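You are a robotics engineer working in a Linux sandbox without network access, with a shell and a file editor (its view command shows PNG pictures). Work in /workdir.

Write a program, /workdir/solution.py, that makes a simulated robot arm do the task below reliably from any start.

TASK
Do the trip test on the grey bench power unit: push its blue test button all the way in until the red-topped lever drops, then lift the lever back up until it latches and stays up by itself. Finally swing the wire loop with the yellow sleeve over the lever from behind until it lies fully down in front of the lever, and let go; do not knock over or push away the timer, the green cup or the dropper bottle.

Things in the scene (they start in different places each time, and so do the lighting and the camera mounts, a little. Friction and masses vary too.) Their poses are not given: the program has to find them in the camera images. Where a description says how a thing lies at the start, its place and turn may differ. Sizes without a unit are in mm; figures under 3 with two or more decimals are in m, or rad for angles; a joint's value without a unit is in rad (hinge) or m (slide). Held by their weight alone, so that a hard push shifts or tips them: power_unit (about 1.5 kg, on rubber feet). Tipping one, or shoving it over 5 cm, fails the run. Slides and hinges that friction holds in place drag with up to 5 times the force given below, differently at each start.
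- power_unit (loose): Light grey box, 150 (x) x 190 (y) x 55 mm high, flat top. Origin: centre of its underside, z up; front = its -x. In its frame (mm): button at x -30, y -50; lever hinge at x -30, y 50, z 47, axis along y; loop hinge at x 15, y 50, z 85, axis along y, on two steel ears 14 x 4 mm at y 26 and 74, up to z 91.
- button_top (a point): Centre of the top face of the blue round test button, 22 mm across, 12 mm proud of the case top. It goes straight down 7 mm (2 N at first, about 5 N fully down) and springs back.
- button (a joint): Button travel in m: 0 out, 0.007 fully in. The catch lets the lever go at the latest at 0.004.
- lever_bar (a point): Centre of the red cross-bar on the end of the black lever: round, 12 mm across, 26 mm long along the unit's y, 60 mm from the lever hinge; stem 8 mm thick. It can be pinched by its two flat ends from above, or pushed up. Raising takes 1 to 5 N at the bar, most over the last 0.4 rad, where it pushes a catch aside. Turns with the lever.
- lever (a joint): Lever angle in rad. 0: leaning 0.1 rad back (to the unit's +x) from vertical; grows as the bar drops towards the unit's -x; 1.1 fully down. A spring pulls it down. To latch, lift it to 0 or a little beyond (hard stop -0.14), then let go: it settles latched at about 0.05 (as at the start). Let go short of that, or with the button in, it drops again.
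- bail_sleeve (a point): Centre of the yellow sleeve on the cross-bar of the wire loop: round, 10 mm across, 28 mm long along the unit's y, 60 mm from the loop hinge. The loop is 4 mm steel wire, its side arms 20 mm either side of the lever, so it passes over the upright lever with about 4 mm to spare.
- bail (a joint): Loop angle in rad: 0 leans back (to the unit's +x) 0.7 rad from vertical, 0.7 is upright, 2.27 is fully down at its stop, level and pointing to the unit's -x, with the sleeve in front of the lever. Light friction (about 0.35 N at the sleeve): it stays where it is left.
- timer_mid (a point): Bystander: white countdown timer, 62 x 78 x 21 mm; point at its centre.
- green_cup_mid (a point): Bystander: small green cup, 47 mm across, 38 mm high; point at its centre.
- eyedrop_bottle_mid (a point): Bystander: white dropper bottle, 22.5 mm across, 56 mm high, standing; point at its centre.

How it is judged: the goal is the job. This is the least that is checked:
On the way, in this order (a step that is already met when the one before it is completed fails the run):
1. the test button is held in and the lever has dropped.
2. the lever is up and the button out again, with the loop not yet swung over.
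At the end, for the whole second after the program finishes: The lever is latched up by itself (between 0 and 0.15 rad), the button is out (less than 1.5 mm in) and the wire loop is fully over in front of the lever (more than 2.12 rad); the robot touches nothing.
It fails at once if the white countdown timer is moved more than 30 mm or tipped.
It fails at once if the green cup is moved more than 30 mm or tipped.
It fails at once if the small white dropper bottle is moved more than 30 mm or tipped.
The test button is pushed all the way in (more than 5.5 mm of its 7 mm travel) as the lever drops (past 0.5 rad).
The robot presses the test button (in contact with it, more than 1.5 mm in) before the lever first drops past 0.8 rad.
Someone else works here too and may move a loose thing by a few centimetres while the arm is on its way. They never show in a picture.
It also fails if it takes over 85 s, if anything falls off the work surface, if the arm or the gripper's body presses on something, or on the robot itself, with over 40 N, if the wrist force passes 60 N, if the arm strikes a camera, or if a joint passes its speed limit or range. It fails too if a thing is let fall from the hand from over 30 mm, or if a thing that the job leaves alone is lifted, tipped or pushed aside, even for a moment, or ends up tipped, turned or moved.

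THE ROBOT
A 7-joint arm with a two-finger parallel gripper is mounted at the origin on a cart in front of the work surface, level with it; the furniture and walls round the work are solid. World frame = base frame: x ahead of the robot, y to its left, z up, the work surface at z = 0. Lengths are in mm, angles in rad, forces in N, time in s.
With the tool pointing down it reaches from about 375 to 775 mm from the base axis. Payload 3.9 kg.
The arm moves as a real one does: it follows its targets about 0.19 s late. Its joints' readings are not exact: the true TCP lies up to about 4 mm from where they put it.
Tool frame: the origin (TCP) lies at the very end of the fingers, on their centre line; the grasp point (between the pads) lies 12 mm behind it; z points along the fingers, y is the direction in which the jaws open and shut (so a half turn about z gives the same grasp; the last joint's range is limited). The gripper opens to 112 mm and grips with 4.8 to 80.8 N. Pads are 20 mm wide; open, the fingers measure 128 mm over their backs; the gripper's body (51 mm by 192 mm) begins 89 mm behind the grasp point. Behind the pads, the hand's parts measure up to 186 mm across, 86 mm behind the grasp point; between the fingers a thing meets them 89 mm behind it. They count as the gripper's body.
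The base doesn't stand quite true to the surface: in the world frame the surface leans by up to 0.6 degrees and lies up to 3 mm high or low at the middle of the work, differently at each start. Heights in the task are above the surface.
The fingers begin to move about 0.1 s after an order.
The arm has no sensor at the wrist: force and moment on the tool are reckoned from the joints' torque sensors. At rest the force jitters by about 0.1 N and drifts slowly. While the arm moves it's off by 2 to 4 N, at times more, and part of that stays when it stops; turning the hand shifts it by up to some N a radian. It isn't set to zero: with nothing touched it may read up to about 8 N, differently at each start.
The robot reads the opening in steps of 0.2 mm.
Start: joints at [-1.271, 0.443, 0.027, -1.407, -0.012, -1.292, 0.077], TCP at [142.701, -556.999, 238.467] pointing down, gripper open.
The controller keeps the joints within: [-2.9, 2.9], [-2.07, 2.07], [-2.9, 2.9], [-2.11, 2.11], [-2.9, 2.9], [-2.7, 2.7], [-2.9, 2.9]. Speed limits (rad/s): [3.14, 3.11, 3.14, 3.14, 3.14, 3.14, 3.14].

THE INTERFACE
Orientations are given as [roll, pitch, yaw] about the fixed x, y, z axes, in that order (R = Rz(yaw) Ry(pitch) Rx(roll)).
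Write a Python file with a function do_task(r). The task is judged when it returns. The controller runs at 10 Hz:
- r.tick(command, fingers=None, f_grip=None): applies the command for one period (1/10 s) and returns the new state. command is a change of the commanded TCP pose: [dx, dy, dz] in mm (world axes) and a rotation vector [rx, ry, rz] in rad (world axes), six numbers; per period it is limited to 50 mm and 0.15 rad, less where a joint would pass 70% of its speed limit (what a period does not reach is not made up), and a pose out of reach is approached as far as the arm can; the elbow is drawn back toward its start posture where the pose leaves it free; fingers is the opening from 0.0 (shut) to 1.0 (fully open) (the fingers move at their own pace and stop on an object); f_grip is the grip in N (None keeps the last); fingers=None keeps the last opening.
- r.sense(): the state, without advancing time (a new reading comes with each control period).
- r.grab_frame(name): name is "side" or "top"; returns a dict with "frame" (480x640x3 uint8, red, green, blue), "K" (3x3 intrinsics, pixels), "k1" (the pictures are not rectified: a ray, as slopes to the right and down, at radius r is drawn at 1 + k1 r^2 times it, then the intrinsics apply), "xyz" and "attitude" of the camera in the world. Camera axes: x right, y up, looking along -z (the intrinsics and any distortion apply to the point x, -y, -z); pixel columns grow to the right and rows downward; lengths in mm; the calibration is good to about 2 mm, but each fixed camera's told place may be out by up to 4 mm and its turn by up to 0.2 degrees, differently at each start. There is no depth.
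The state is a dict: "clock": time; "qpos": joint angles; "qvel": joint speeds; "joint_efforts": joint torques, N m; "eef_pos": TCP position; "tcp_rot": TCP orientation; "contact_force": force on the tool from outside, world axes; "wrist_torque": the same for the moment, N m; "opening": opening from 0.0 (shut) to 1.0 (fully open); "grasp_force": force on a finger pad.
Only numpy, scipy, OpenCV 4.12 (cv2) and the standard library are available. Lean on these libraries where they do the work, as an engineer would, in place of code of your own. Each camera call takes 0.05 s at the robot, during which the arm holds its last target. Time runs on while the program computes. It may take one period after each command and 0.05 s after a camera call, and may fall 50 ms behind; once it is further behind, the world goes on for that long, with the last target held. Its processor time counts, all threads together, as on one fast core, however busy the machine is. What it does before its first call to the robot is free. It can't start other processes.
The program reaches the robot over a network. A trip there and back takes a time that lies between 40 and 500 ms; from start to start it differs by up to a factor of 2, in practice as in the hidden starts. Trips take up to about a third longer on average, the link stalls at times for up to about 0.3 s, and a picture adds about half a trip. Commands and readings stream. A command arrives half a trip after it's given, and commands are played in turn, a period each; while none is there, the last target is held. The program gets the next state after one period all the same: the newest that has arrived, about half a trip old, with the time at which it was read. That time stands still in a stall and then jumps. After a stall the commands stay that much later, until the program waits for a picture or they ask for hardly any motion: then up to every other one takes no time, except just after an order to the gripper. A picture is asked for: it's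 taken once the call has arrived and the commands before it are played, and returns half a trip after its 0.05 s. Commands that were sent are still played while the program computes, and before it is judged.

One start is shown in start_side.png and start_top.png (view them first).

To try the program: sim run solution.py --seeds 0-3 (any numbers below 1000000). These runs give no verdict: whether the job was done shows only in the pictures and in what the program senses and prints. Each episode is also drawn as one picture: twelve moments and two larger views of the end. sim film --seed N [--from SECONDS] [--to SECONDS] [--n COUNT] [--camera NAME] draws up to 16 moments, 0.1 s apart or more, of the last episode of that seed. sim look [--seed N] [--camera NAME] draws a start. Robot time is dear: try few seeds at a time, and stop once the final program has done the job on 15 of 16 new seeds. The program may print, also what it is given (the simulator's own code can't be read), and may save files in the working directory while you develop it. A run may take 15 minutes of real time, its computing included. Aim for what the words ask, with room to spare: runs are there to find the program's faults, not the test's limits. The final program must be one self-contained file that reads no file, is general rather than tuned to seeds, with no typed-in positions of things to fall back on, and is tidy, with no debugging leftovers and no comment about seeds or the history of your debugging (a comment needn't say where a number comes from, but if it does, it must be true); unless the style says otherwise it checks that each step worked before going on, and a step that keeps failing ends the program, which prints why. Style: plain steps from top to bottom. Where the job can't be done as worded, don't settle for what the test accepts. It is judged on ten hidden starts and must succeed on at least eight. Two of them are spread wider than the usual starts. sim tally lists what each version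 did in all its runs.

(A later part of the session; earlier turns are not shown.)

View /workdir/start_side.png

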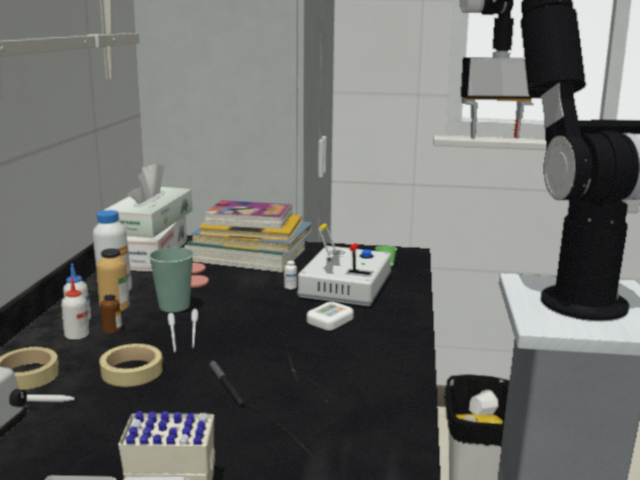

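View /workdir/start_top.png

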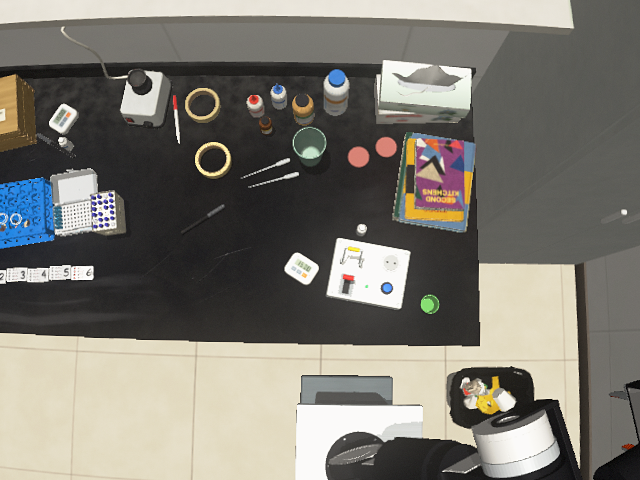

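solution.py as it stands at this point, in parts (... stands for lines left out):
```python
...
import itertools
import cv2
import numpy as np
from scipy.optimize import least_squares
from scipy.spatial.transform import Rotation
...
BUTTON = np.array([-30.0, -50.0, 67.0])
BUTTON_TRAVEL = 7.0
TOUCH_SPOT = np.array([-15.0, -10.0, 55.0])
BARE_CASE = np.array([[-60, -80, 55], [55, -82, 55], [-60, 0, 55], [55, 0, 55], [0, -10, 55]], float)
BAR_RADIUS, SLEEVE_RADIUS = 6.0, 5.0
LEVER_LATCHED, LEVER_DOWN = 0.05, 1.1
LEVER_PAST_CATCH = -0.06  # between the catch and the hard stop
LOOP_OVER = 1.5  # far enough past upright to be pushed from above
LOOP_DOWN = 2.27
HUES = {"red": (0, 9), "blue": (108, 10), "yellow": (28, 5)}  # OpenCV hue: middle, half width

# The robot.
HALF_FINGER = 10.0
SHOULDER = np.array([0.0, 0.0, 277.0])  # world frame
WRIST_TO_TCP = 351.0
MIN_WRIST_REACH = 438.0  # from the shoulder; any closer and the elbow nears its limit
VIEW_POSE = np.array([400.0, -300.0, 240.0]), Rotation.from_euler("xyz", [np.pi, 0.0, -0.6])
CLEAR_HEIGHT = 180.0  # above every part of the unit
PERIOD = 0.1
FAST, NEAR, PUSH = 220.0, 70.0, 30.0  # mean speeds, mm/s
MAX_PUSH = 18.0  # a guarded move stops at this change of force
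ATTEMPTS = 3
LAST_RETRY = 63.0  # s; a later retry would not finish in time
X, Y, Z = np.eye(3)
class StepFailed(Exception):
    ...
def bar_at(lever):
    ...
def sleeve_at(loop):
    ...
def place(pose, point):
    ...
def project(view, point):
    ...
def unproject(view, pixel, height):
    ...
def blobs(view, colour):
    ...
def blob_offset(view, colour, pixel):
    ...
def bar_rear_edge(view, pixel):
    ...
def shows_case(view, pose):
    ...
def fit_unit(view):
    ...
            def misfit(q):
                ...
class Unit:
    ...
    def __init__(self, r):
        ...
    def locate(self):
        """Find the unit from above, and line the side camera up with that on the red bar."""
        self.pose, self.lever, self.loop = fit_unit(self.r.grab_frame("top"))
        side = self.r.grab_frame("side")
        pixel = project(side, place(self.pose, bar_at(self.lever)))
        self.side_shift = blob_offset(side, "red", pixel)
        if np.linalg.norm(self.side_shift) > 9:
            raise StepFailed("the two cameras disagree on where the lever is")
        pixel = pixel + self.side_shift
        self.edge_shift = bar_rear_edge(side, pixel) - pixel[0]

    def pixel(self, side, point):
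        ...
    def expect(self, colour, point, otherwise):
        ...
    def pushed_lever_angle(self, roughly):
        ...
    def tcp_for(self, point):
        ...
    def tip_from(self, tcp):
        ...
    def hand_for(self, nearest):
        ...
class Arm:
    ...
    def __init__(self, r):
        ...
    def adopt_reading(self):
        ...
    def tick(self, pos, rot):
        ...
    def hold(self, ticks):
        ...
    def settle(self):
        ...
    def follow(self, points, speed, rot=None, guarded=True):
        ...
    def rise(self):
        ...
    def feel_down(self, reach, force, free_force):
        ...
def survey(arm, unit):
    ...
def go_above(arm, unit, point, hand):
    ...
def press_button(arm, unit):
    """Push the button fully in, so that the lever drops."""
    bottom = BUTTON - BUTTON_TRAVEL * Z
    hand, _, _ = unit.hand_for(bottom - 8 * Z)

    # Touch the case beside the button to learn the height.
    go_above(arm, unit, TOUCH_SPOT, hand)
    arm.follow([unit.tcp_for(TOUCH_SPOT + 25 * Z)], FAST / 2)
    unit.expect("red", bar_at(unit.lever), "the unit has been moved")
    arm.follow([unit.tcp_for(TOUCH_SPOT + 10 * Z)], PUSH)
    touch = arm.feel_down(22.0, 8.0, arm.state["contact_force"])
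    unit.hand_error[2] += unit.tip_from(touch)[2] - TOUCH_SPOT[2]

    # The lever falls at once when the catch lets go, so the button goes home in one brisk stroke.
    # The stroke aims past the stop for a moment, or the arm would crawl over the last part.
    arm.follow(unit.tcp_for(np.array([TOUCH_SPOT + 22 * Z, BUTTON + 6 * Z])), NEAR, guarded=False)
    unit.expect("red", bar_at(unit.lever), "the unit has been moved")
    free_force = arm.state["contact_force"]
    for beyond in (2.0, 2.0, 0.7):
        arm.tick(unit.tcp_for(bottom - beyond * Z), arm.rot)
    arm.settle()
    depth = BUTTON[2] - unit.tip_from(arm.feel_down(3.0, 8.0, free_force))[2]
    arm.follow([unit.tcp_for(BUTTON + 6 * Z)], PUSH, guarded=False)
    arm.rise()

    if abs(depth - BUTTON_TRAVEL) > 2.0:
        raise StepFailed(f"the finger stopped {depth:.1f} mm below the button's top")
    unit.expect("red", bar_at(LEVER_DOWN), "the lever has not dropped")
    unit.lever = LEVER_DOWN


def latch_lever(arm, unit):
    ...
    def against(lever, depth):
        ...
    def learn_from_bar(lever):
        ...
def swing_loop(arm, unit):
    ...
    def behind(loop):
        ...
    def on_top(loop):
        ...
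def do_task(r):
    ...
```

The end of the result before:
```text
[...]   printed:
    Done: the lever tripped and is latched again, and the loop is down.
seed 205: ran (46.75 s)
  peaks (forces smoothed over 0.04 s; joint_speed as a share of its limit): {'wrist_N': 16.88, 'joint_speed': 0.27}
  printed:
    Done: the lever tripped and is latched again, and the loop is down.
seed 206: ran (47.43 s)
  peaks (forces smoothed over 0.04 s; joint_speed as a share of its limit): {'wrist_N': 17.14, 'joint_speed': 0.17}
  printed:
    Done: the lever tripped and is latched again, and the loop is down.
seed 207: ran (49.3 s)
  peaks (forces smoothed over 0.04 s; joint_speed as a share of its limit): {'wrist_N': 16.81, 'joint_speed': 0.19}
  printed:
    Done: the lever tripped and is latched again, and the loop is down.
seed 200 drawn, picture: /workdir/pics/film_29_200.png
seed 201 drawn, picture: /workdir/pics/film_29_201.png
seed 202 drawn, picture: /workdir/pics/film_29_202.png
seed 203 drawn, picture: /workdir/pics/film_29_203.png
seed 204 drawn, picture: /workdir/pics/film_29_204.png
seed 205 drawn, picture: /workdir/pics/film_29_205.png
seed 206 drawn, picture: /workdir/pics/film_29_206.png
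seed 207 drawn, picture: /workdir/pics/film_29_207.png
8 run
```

```bash
cd /workdir; sim run solution.py --seeds 208-215 | tee -a log3.txt | grep -v drawn; python3 - <<'E'
import re,cv2,numpy as np,subprocess
P=re.findall(r'seed (\d+) drawn, picture: (\S+)',open('log3.txt').read())
a=[];b=[]
for s,p in P:
    im=cv2.imread(p);side=im[675:,600:];top=im[675:,:600]
    t=cv2.resize(side[190:330,240:420],(450,350),interpolation=cv2.INTER_CUBIC);cv2.putText(t,s,(5,25),0,.8,(0,255,0),2);a.append(t)
    st=cv2.resize(im[:225,:300],(600,450))
    lk=subprocess.run(['sim','look','--seed',s,'--camera','side'],capture_output=True,text=True).stdout.split()[-1]
    b.append(cv2.resize(np.dstack([cv2.cvtColor(x[190:350,210:430],cv2.COLOR_BGR2GRAY) for x in (side,side,st)]),(450,330)))
for n,x in(('z',a),('p',b)): cv2.imwrite(n+'.png',np.vstack([np.hstack(x[i:i+4]) for i in range(0,16,4)]))
E
sim tally
```

View /workdir/z.png

View /workdir/p.png

```text
seed 208: ran (48.22 s)
  peaks (forces smoothed over 0.04 s; joint_speed as a share of its limit): {'wrist_N': 18.51, 'joint_speed': 0.25}
  printed:
    Done: the lever tripped and is latched again, and the loop is down.
seed 209: ran (44.34 s)
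  peaks (forces smoothed over 0.04 s; joint_speed as a share of its limit): {'wrist_N': 12.76, 'joint_speed': 0.21}
  printed:
    Done: the lever tripped and is latched again, and the loop is down.
seed 210: ran (45.35 s)
  peaks (forces smoothed over 0.04 s; joint_speed as a share of its limit): {'wrist_N': 16.4, 'joint_speed': 0.18}
  printed:
    Done: the lever tripped and is latched again, and the loop is down.
seed 211: ran (52.47 s)
  peaks (forces smoothed over 0.04 s; joint_speed as a share of its limit): {'wrist_N': 22.25, 'joint_speed': 0.17}
  printed:
    Done: the lever tripped and is latched again, and the loop is down.
seed 212: ran (44.74 s)
  peaks (forces smoothed over 0.04 s; joint_speed as a share of its limit): {'wrist_N': 17.3, 'joint_speed': 0.2}
  printed:
    Done: the lever tripped and is latched again, and the loop is down.
seed 213: ran (48.91 s)
  peaks (forces smoothed over 0.04 s; joint_speed as a share of its limit): {'wrist_N': 14.13, 'joint_speed': 0.21}
  printed:
    Done: the lever tripped and is latched again, and the loop is down.
seed 214: ran (47.56 s)
  peaks (forces smoothed over 0.04 s; joint_speed as a share of its limit): {'wrist_N': 15.03, 'joint_speed': 0.27}
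  printed:
    Done: the lever tripped and is latched again, and the loop is down.
seed 215: ran (64.76 s)
  peaks (forces smoothed over 0.04 s; joint_speed as a share of its limit): {'wrist_N': 13.94, 'joint_speed': 0.24}
  printed:
    swing_loop, attempt 1: the loop is not fully down (194.6 pixels off)
    swing_loop, attempt 2: the loop is not fully down (214.5 pixels off)
    Giving up on swing_loop: the loop is not fully down (214.5 pixels off)
8 run
version 1, cap.py: 2 runs, on seeds 0-1; peak wrist force 0 N, highest fall 0 mm, largest shift of a thing to be left alone 0 mm
version 2, t.py: 1 runs, on seeds 0; peak wrist force 23 N, highest fall 0 mm, largest shift of a thing to be left alone 0 mm
version 3, t.py: 2 runs, on seeds 0-1; peak wrist force 25 N, highest fall 0 mm, largest shift of a thing to be left alone 0 mm
version 4, t.py: 4 runs, on seeds 2-5; peak wrist force 20 N, highest fall 0 mm, largest shift of a thing to be left alone 0 mm
version 5, t.py: 1 runs, on seeds 6; peak wrist force 2 N, highest fall 0 mm, largest shift of a thing to be left alone 0 mm
version 6, t.py: 1 runs, on seeds 7; peak wrist force 17 N, highest fall 0 mm, largest shift of a thing to be left alone 0 mm
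version 7, t.py: 1 runs, on seeds 6; peak wrist force 19 N, highest fall 0 mm, largest shift of a thing to be left alone 0 mm
version 8, t.py: 8 runs, on seeds 100-107; peak wrist force 26 N, highest fall 0 mm, largest shift of a thing to be left alone 0 mm
version 9, t.py: 1 runs, on seeds 103; peak wrist force 16 N, highest fall 0 mm, largest shift of a thing to be left alone 0 mm
version 10, solution.py as it stands: 16 runs, on seeds 200-215; peak wrist force 22 N, highest fall 0 mm, largest shift of a thing to be left alone 0 mm
```

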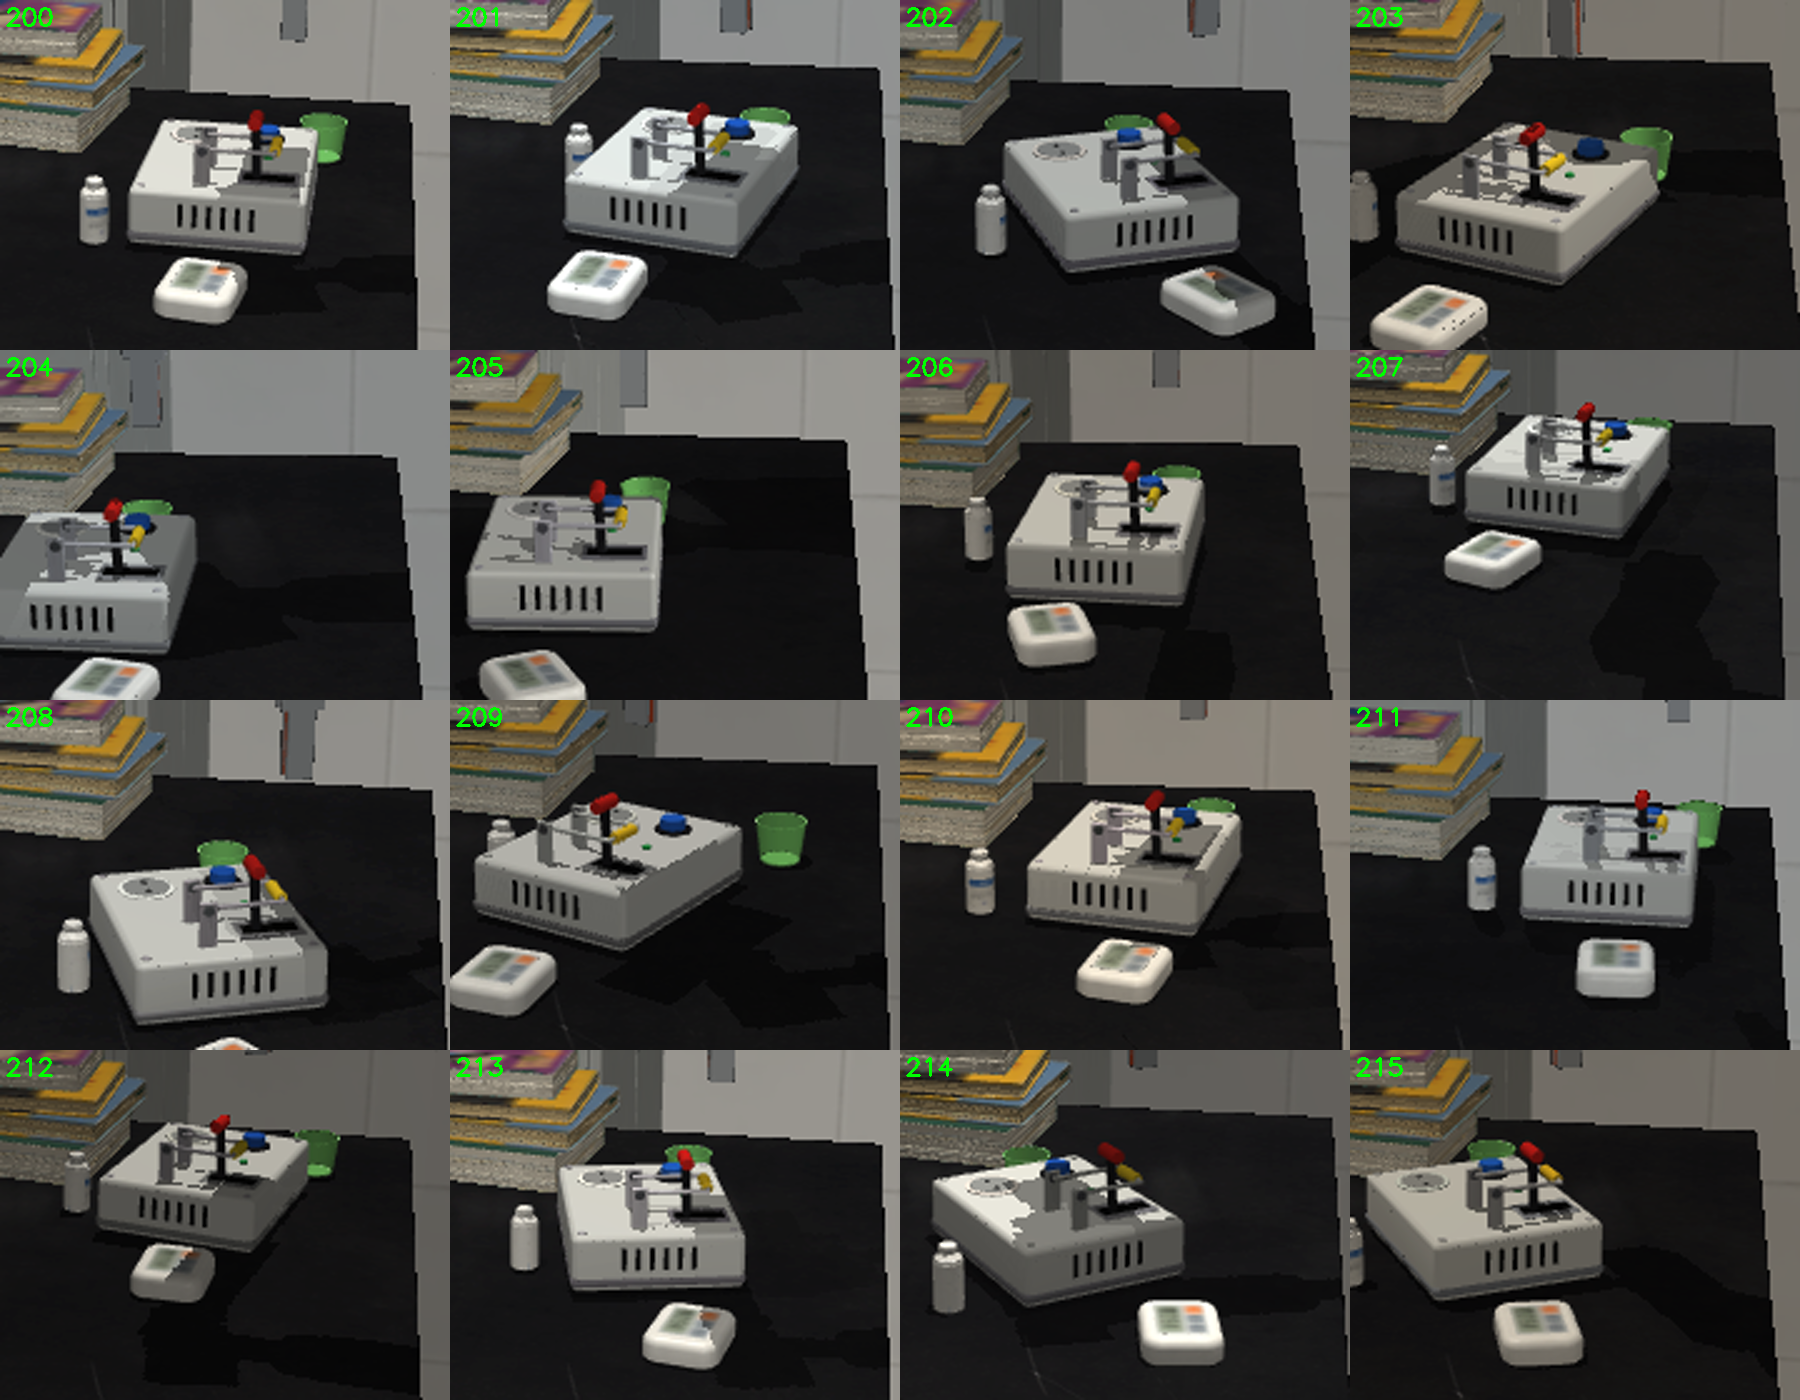

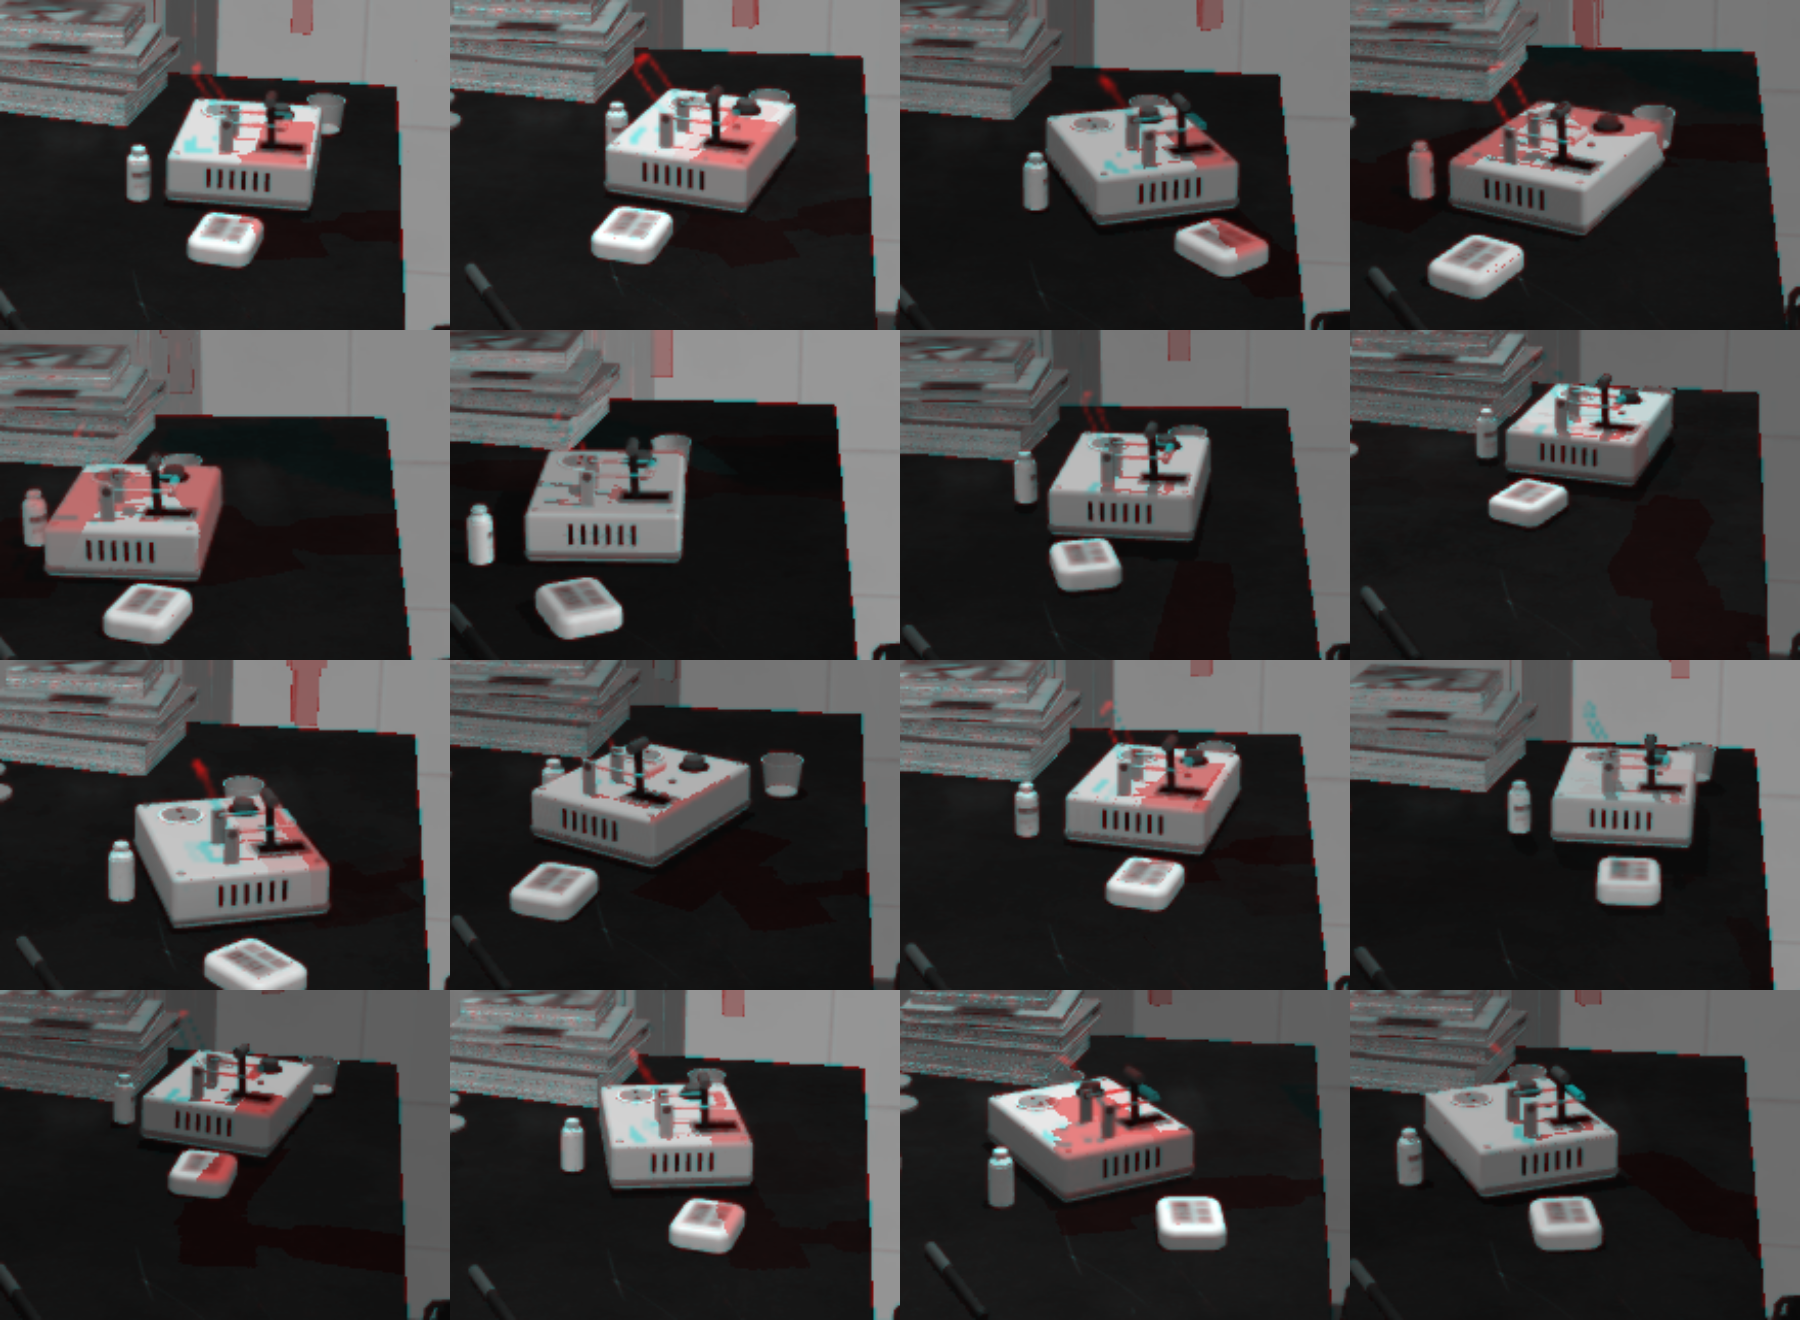

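```bash
cd /workdir; for s in $(seq 200 239); do for c in top side; do cp $(sim look --seed $s --camera $c | awk '{print $2}') d/${c}_$s.png; done; done; cat > hue.py <<'E'
import solution as S,pickle,glob,cv2,numpy as np
S.HUES.update(yellow=(25,10),blue=(108,14),red=(0,9))
v=pickle.load(open(sorted(glob.glob('d/cap*pk'))[0],'rb'))[0]
for s in [*range(12),*range(200,240)]:
    v['frame']=cv2.imread(f'd/top_{s}.png')[...,::-1].copy()
    try: pose,l,b=S.fit_unit(v)
    except S.StepFailed: print(s,'FAIL');continue
    hsv=cv2.cvtColor(v['frame'],cv2.COLOR_RGB2HSV)
    at=lambda p:hsv[tuple(S.project(v,S.place(pose,p)).round().astype(int)[::-1])].tolist()
    c=np.array([at(p) for p in S.BARE_CASE])
    sd=cv2.cvtColor(cv2.imread(f'd/side_{s}.png'),cv2.COLOR_BGR2HSV)[235:320,290:420].reshape(-1,3).astype(int)
    r=sd[(abs((sd[:,0]+90)%180-90)<13)&(sd[:,1]>120)&(sd[:,2]>110)]
    print(s,pose.round(2).tolist(),l,round(b,2),at(S.BUTTON),at(S.bar_at(l)),at(S.sleeve_at(b)),'case',c[:,1].max(),c[:,2].min(),'side red',np.median((r[:,0]+90)%180-90))
E
python3 hue.py; cat solution.py rec.py > t.py; sim run t.py --seeds 215 | tee log4.txt; python3 - <<'E'
import re,pickle
from solution import *
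T,F,(pose,e)=pickle.load(open(re.search('d/run.*pk',open('log4.txt').read())[0],'rb'))
f=F[-1][2];u,v=project(f,place(pose,sleeve_at(2.27))).round().astype(int)
h=cv2.cvtColor(f['frame'],cv2.COLOR_RGB2HSV)[v-6:v+6,u-7:u+7]
print(h[...,0]);print(h[...,1])
E
```

```text
0 [425.44, -78.21, -0.4] 0.05 0.28 [108, 198, 234] [1, 213, 250] [29, 221, 255] case 4 249 side red 1.0
1 [567.17, 100.3, -0.05] 0.05 0.01 [107, 187, 241] [2, 218, 253] [30, 235, 255] case 10 252 side red 1.0
2 [506.49, 31.97, 0.03] 0.05 0.34 [109, 192, 229] [1, 217, 237] [28, 243, 252] case 8 244 side red 1.0
3 [474.98, 99.94, 0.3] 0.05 0.11 [106, 157, 248] [1, 200, 252] [30, 174, 255] case 1 254 side red 1.0
4 [467.46, 74.66, -0.27] 0.05 0.31 [104, 177, 251] [1, 202, 254] [30, 227, 253] case 1 251 side red 1.0
5 [580.14, 65.4, 0.04] 0.05 0.16 [105, 177, 253] [2, 209, 255] [30, 175, 255] case 0 252 side red 1.0
6 [557.45, 99.69, 0.0] 0.05 0.03 [107, 154, 247] [1, 184, 251] [30, 183, 252] case 3 249 side red 1.0
7 [493.78, 76.08, -0.23] 0.05 0.33 [106, 182, 252] [2, 195, 255] [30, 220, 254] case 1 253 side red 1.0
8 [467.69, 49.29, -0.24] 0.05 0.08 [107, 177, 244] [3, 189, 253] [30, 189, 253] case 2 252 side red 2.0
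9 [474.28, -16.86, 0.19] 0.05 0.12 [107, 168, 246] [2, 204, 249] [28, 228, 253] case 2 251 side red 1.0
10 [440.68, 136.65, 0.29] 0.05 0.08 [107, 144, 247] [2, 174, 251] [30, 185, 255] case 5 252 side red 2.0
11 [486.72, 25.45, -0.35] 0.05 0.2 [108, 205, 242] [1, 219, 218] [29, 243, 254] case 12 165 side red 1.0
200 [428.64, 54.25, -0.06] 0.05 0.04 [107, 189, 249] [2, 208, 255] [30, 226, 255] case 1 253 side red 1.0
201 [433.25, 109.27, -0.19] 0.05 0.05 [104, 167, 253] [2, 204, 255] [30, 188, 254] case 1 253 side red 1.0
202 [442.95, 118.0, 0.38] 0.05 0.07 [107, 171, 249] [2, 204, 251] [29, 224, 255] case 3 253 side red 1.0
203 [499.42, 166.16, -0.4] 0.05 0.16 [107, 205, 238] [1, 217, 249] [30, 237, 255] case 9 250 side red 1.0
204 [543.34, 141.16, -0.05] 0.05 0.17 [107, 206, 244] [2, 215, 251] [28, 227, 253] case 3 247 side red 1.0
205 [533.8, 141.4, 0.06] 0.05 0.12 [109, 205, 213] [2, 209, 254] [29, 218, 255] case 7 245 side red 1.0
206 [449.54, 77.19, -0.1] 0.05 0.3 [109, 162, 242] [2, 190, 248] [27, 208, 251] case 8 249 side red 1.0
207 [466.06, -40.26, -0.17] 0.05 -0.01 [108, 190, 229] [2, 219, 248] [29, 222, 255] case 5 248 side red nan
208 [495.63, 196.36, 0.34] 0.05 0.31 [107, 177, 245] [1, 190, 252] [29, 217, 255] case 3 251 side red 1.0
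209 [487.22, 102.15, -0.51] 0.05 0.23 [107, 159, 250] [2, 187, 247] [28, 200, 255] case 2 252 side red 1.0
210 [460.65, 39.81, -0.2] 0.05 0.26 [105, 153, 253] [3, 183, 255] [30, 213, 255] case 1 253 side red 2.0
211 [424.11, -10.04, -0.04] 0.05 0.28 [108, 205, 243] [1, 217, 240] [28, 232, 254] case 3 244 side red 1.0
212 [494.11, -59.15, -0.24] 0.05 0.19 [110, 147, 239] [2, 179, 251] [28, 192, 254] case 5 252 side red 2.0
213 [503.41, 37.35, 0.23] 0.05 0.11 [104, 134, 253] [1, 170, 255] [29, 186, 254] case 1 253 side red 2.0
214 [514.19, 114.87, 0.62] 0.05 0.03 [108, 153, 247] [1, 161, 255] [29, 185, 254] case 1 252 side red 2.0
215 [553.02, 103.12, 0.47] 0.05 0.25 [106, 154, 249] [2, 224, 238] [27, 223, 254] case 5 254 side red 2.0
216 [552.04, 40.17, -0.31] 0.05 0.06 [107, 186, 247] [1, 218, 250] [27, 228, 254] case 3 252 side red 1.0
217 [536.9, 69.3, 0.15] 0.05 0.3 [107, 184, 247] [1, 202, 253] [29, 224, 255] case 3 252 side red 2.0
218 [539.59, 78.22, 0.1] 0.05 0.07 [108, 212, 237] [1, 225, 231] [30, 244, 255] case 4 245 side red 2.0
219 [562.4, 41.36, 0.31] 0.05 0.1 [107, 155, 246] [1, 144, 246] [29, 159, 241] case 3 244 side red 2.0
220 [443.56, -56.81, 0.32] 0.05 0.26 [109, 147, 229] [2, 177, 247] [27, 194, 254] case 12 250 side red 1.0
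221 [509.03, 153.94, 0.27] 0.05 0.06 [110, 154, 230] [2, 170, 251] [30, 188, 255] case 2 246 side red 2.0
222 [481.39, 52.52, 0.33] 0.05 0.26 [108, 135, 248] [2, 160, 253] [28, 175, 254] case 3 253 side red 1.0
223 [453.98, -21.68, 0.09] 0.05 0.3 [108, 198, 232] [1, 217, 252] [29, 231, 255] case 6 248 side red 1.0
224 [574.31, 82.88, -0.09] 0.05 0.25 [108, 141, 242] [2, 186, 239] [28, 200, 254] case 8 253 side red 2.0
225 [462.31, 89.64, -0.46] 0.05 0.31 [106, 165, 249] [1, 215, 254] [30, 218, 254] case 2 253 side red 1.0
226 [453.58, 167.76, 0.2] 0.05 0.28 [106, 150, 242] [3, 187, 251] [30, 202, 253] case 14 252 side red 1.0
227 [417.92, 175.05, -0.21] 0.05 0.12 [108, 159, 237] [2, 185, 251] [29, 198, 255] case 6 250 side red 1.0
228 [532.61, 106.15, -0.01] 0.05 0.27 [108, 151, 231] [2, 189, 224] [29, 210, 255] case 4 253 side red 1.0
229 [567.03, 131.35, -0.15] 0.05 0.25 [110, 177, 218] [2, 206, 234] [27, 224, 254] case 15 250 side red 2.0
230 [440.9, 188.66, 0.19] 0.05 0.11 [106, 166, 252] [1, 197, 255] [30, 188, 255] case 3 254 side red 2.0
231 [440.57, 111.14, -0.04] 0.05 0.1 [110, 163, 231] [1, 186, 251] [27, 204, 251] case 5 247 side red 1.0
232 [524.45, 86.04, -0.35] 0.05 0.06 [103, 166, 252] [2, 216, 254] [30, 196, 255] case 0 252 side red 1.0
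233 [493.57, -28.93, -0.24] 0.05 0.08 [108, 201, 142] [1, 222, 247] [29, 227, 255] case 17 181 side red 1.0
234 [493.77, 178.14, 0.15] 0.05 -0.03 [108, 206, 245] [1, 213, 255] [28, 229, 255] case 8 166 side red 1.0
235 [522.28, 5.36, -0.34] 0.05 0.11 [108, 175, 235] [2, 187, 253] [29, 192, 255] case 11 250 side red 1.0
236 [526.08, 40.52, 0.21] 0.05 0.05 [107, 173, 247] [2, 198, 254] [30, 208, 255] case 1 253 side red 2.0
237 [484.61, 53.98, 0.12] 0.05 0.26 [108, 196, 233] [1, 213, 251] [28, 225, 255] case 4 249 side red 1.0
238 [407.39, 201.45, 0.32] 0.05 0.12 [108, 194, 246] [1, 185, 255] [30, 213, 255] case 2 251 side red 1.0
239 [483.81, 142.52, -0.13] 0.05 0.33 [107, 166, 250] [1, 207, 255] [30, 221, 254] case 1 253 side red 1.0
seed 215: ran (51.33 s, 0.07 s of it while the program computed)
  peaks (forces smoothed over 0.04 s; joint_speed as a share of its limit): {'wrist_N': 17.35, 'joint_speed': 0.24}
  printed:
    Done: the lever tripped and is latched again, and the loop is down.
    r[-5.5, -1.3] loc [551.84, 94.55, 0.51] lev 0.05 loop 0.23 shift [-5.5, -1.3]
     lean=0.00 r[-0.0, -0.1] r[0.9, 1.1] feel z=56.7 r[0.1, 0.9] feel z=60.1 r[1.1, 0.8] | t=20.9 err=[0.0, 0.0, 1.7]
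     lean=0.00 r[0.4, -0.1] lev=0.953 lev=0.308 r[-0.1, -0.2] | t=34.1 err=[2.0, 0.0, 1.7]
     lean=0.00 r[0.1, 0.0] feel z=89.9 y[-0.2, -0.8] r[-0.1, -0.2] | t=49.5 err=[2.0, 0.0, 1.7]
    
    min q4 -2.0019109110383932
    d/run_22922772.pk
seed 215 drawn, picture: /workdir/pics/film_38_215.png
1 run
[[19 20 18 15 21 18 30 24 15 18 23 15  0 12]
 [22 21 21 17 24 30 23 17 20 12 23 15  8 18]
 [23 22 21 20 20 18 12 20 23 15  8  8  0 15]
 [23 22 23 22 21 18 25 18 18 23 15 30 20 20]
 [22 22 23 23 22 21 18 19 18 23 15 23  0 15]
 [22 22 23 23 23 22 22 20 19 30 18 20 24 30]
 [21 22 22 22 22 21 21 22 19 15 23 23 18  0]
 [21 21 21 22 21 21 21 19 20 18 10 30 15 30]
 [23 20 22 22 21 22 17 24 21 20 15 18 23 20]
 [15 20 21 22 20 24 18 20 25 24 24 23 23 23]
 [25 25 24 20 24 24 30 15 15 23 18 15 30 20]
 [26 21 23 26 26 18 25 30 30 30 15 24 10 15]]
[[ 83  69  39  17  30  23  18  22  18  23  20  10  20  25]
 [141 126  90  35  22  18  18  32  14  23  20  20  19  25]
 [160 158 141 108  55  22  22  14  19  19  19  19  15  20]
 [164 166 163 149 121  64  25  23  23  19  20  14  15  15]
 [159 163 172 167 153 127  74  36  23  19  20  19  15  20]
 [149 161 165 166 163 148 118  78  36  20  23  30  25  15]
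 [116 150 158 158 144 122 116  95  56  28  20  20  25  15]
 [ 57 108 128 123  91  65  61  67  46  23  15  29  30  15]
 [ 24  52  75  70  47  25  21  28  27  28  20  24  20  15]
 [ 13  21  32  28  24  14  14  20  25  23  24  19  20  20]
 [ 13  13  11  14  13  16  11  16  18  19  24  19  10  15]
 [ 12  12  14  12  14  13  20  13  14  19  19  24  15  19]]
numpy/_core/fromnumeric.py:3860: RuntimeWarning: Mean of empty slice.
  return _methods._mean(a, axis=axis, dtype=dtype,
numpy/_core/_methods.py:144: RuntimeWarning: invalid value encountered in scalar divide
  ret = ret.dtype.type(ret / rcount)
```

```bash
cd /workdir; python3 - <<'E'
s=open('solution.py').read()
def rep(a,b):
    global s
    assert s.count(a)==1,a
    s=s.replace(a,b)
rep('"blue": (108, 10), "yellow": (28, 5)','"blue": (108, 14), "yellow": (25, 10)')
rep("self.side_shift) > 9:","self.side_shift) > 12:")
rep("""    arm.follow([unit.tcp_for(TOUCH_SPOT + 25 * Z)], FAST / 2)
    unit.expect("red", bar_at(unit.lever), "the unit has been moved")
""","""    for height in (70.0, 25.0):
        arm.follow([unit.tcp_for(TOUCH_SPOT + height * Z)], FAST / 2)
        unit.expect("red", bar_at(unit.lever), "the unit has been moved")
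""")
open('solution.py','w').write(s)
E
sim run solution.py --seeds 216-223 > log5.txt; sim run solution.py --seeds 224-231 >> log5.txt; grep -v -e drawn -e printed log5.txt | sed 's/(forces.*limit)//'; python3 - <<'E'
import re,cv2,numpy as np
P=re.findall(r'seed (\d+) drawn, picture: (\S+)',open('log5.txt').read())
a=[]
for s,p in P:
    im=cv2.imread(p);side=im[675:,600:]
    t=cv2.resize(side[190:330,230:410],(450,350),interpolation=cv2.INTER_CUBIC);cv2.putText(t,s,(5,25),0,.8,(0,255,0),2);a.append(t)
cv2.imwrite('z.png',np.vstack([np.hstack(a[i:i+4]) for i in range(0,16,4)]))
E
sim tally | tail -2
```

View /workdir/z.png

```text
seed 216: ran (47.45 s, 0.05 s of it while the program computed)
  peaks : {'wrist_N': 14.94, 'joint_speed': 0.28}
    Done: the lever tripped and is latched again, and the loop is down.
seed 217: ran (47.06 s, 0.06 s of it while the program computed)
  peaks : {'wrist_N': 14.04, 'joint_speed': 0.25}
    Done: the lever tripped and is latched again, and the loop is down.
seed 218: ran (47.69 s, 0.07 s of it while the program computed)
  peaks : {'wrist_N': 18.93, 'joint_speed': 0.28}
    Done: the lever tripped and is latched again, and the loop is down.
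seed 219: ran (46.98 s, 0.05 s of it while the program computed)
  peaks : {'wrist_N': 26.03, 'joint_speed': 0.27}
    Done: the lever tripped and is latched again, and the loop is down.
seed 220: ran (49.91 s)
  peaks : {'wrist_N': 15.32, 'joint_speed': 0.17}
    Done: the lever tripped and is latched again, and the loop is down.
seed 221: ran (51.18 s)
  peaks : {'wrist_N': 11.68, 'joint_speed': 0.28}
    Done: the lever tripped and is latched again, and the loop is down.
seed 222: ran (50.73 s, 0.11 s of it while the program computed)
  peaks : {'wrist_N': 26.15, 'joint_speed': 0.16}
    Done: the lever tripped and is latched again, and the loop is down.
seed 223: ran (47.89 s)
  peaks : {'wrist_N': 16.42, 'joint_speed': 0.16}
    Done: the lever tripped and is latched again, and the loop is down.
8 run
seed 224: ran (49.13 s)
  peaks : {'wrist_N': 16.85, 'joint_speed': 0.29}
    Done: the lever tripped and is latched again, and the loop is down.
seed 225: ran (46.71 s, 0.05 s of it while the program computed)
  peaks : {'wrist_N': 11.91, 'joint_speed': 0.22}
    Done: the lever tripped and is latched again, and the loop is down.
seed 226: ran (45.96 s, 0.06 s of it while the program computed)
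  peaks : {'wrist_N': 18.42, 'joint_speed': 0.21}
    Done: the lever tripped and is latched again, and the loop is down.
seed 227: ran (50.45 s, 0.07 s of it while the program computed)
  peaks : {'wrist_N': 18.34, 'joint_speed': 0.21}
    Done: the lever tripped and is latched again, and the loop is down.
seed 228: ran (46.22 s, 0.07 s of it while the program computed)
  peaks : {'wrist_N': 16.75, 'joint_speed': 0.26}
    Done: the lever tripped and is latched again, and the loop is down.
seed 229: ran (48.01 s)
  peaks : {'wrist_N': 17.56, 'joint_speed': 0.27}
    Done: the lever tripped and is latched again, and the loop is down.
seed 230: ran (49.48 s)
  peaks : {'wrist_N': 17.17, 'joint_speed': 0.19}
    Done: the lever tripped and is latched again, and the loop is down.
seed 231: ran (47.16 s)
  peaks : {'wrist_N': 16.52, 'joint_speed': 0.19}
    Done: the lever tripped and is latched again, and the loop is down.
8 run
version 11, t.py: 1 runs, on seeds 215; peak wrist force 17 N, highest fall 0 mm, largest shift of a thing to be left alone 0 mm
version 12, solution.py as it stands: 16 runs, on seeds 216-231; peak wrist force 26 N, highest fall 0 mm, largest shift of a thing to be left alone 0 mm
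```

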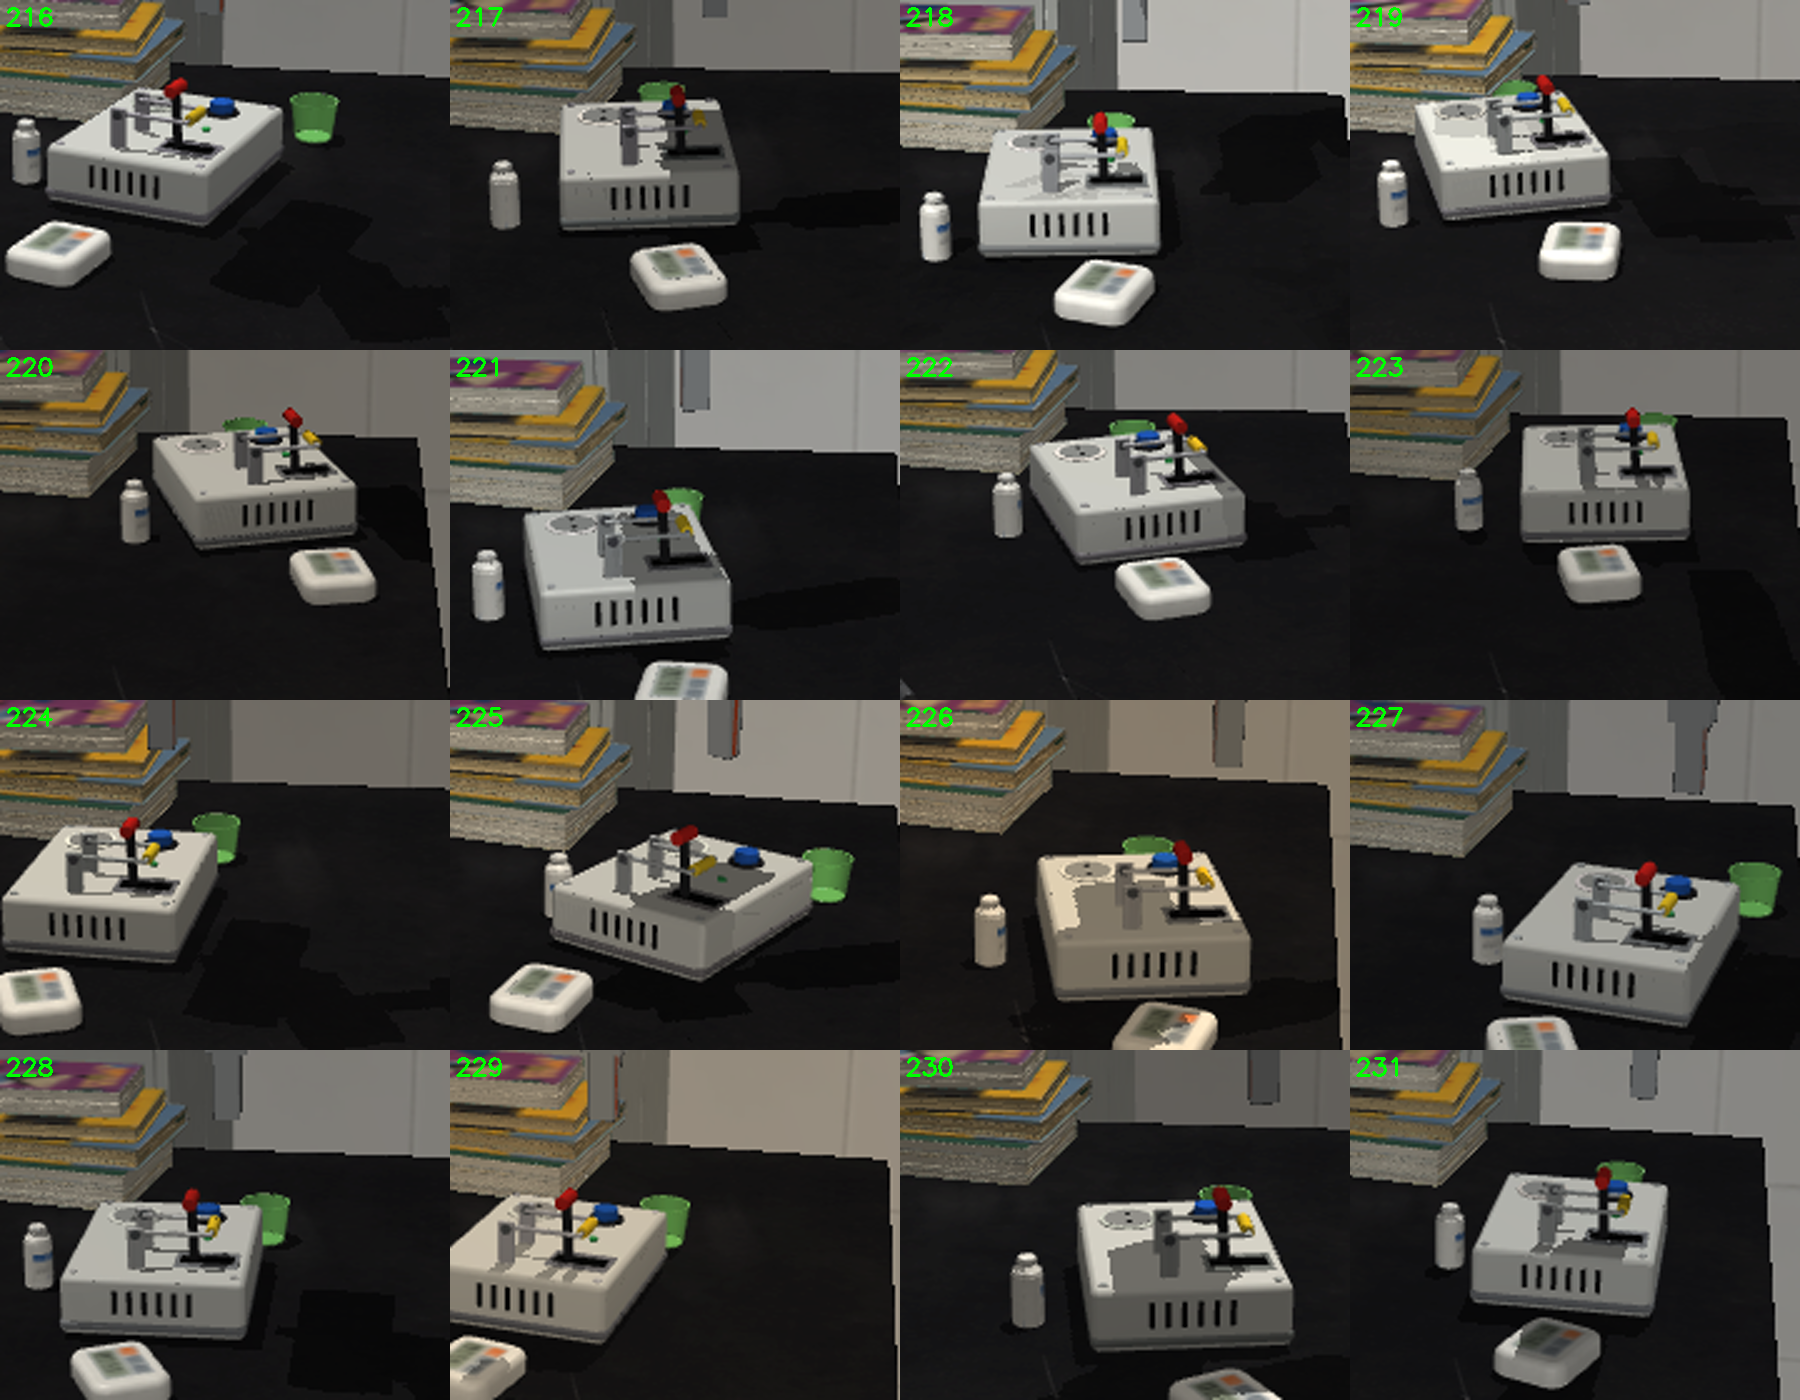

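```bash
cd /workdir; rm -rf d __pycache__ an.py cap.py col.py ex1.py hue.py inj*.py kin.py lib.py log*.txt old.py plot.py rec.py show.py t.py z.png p.png; ls; sim tally | tail -1
```

```text
pics
solution.py
start_side.png
start_top.png
version 12, solution.py as it stands: 16 runs, on seeds 216-231; peak wrist force 26 N, highest fall 0 mm, largest shift of a thing to be left alone 0 mm
```

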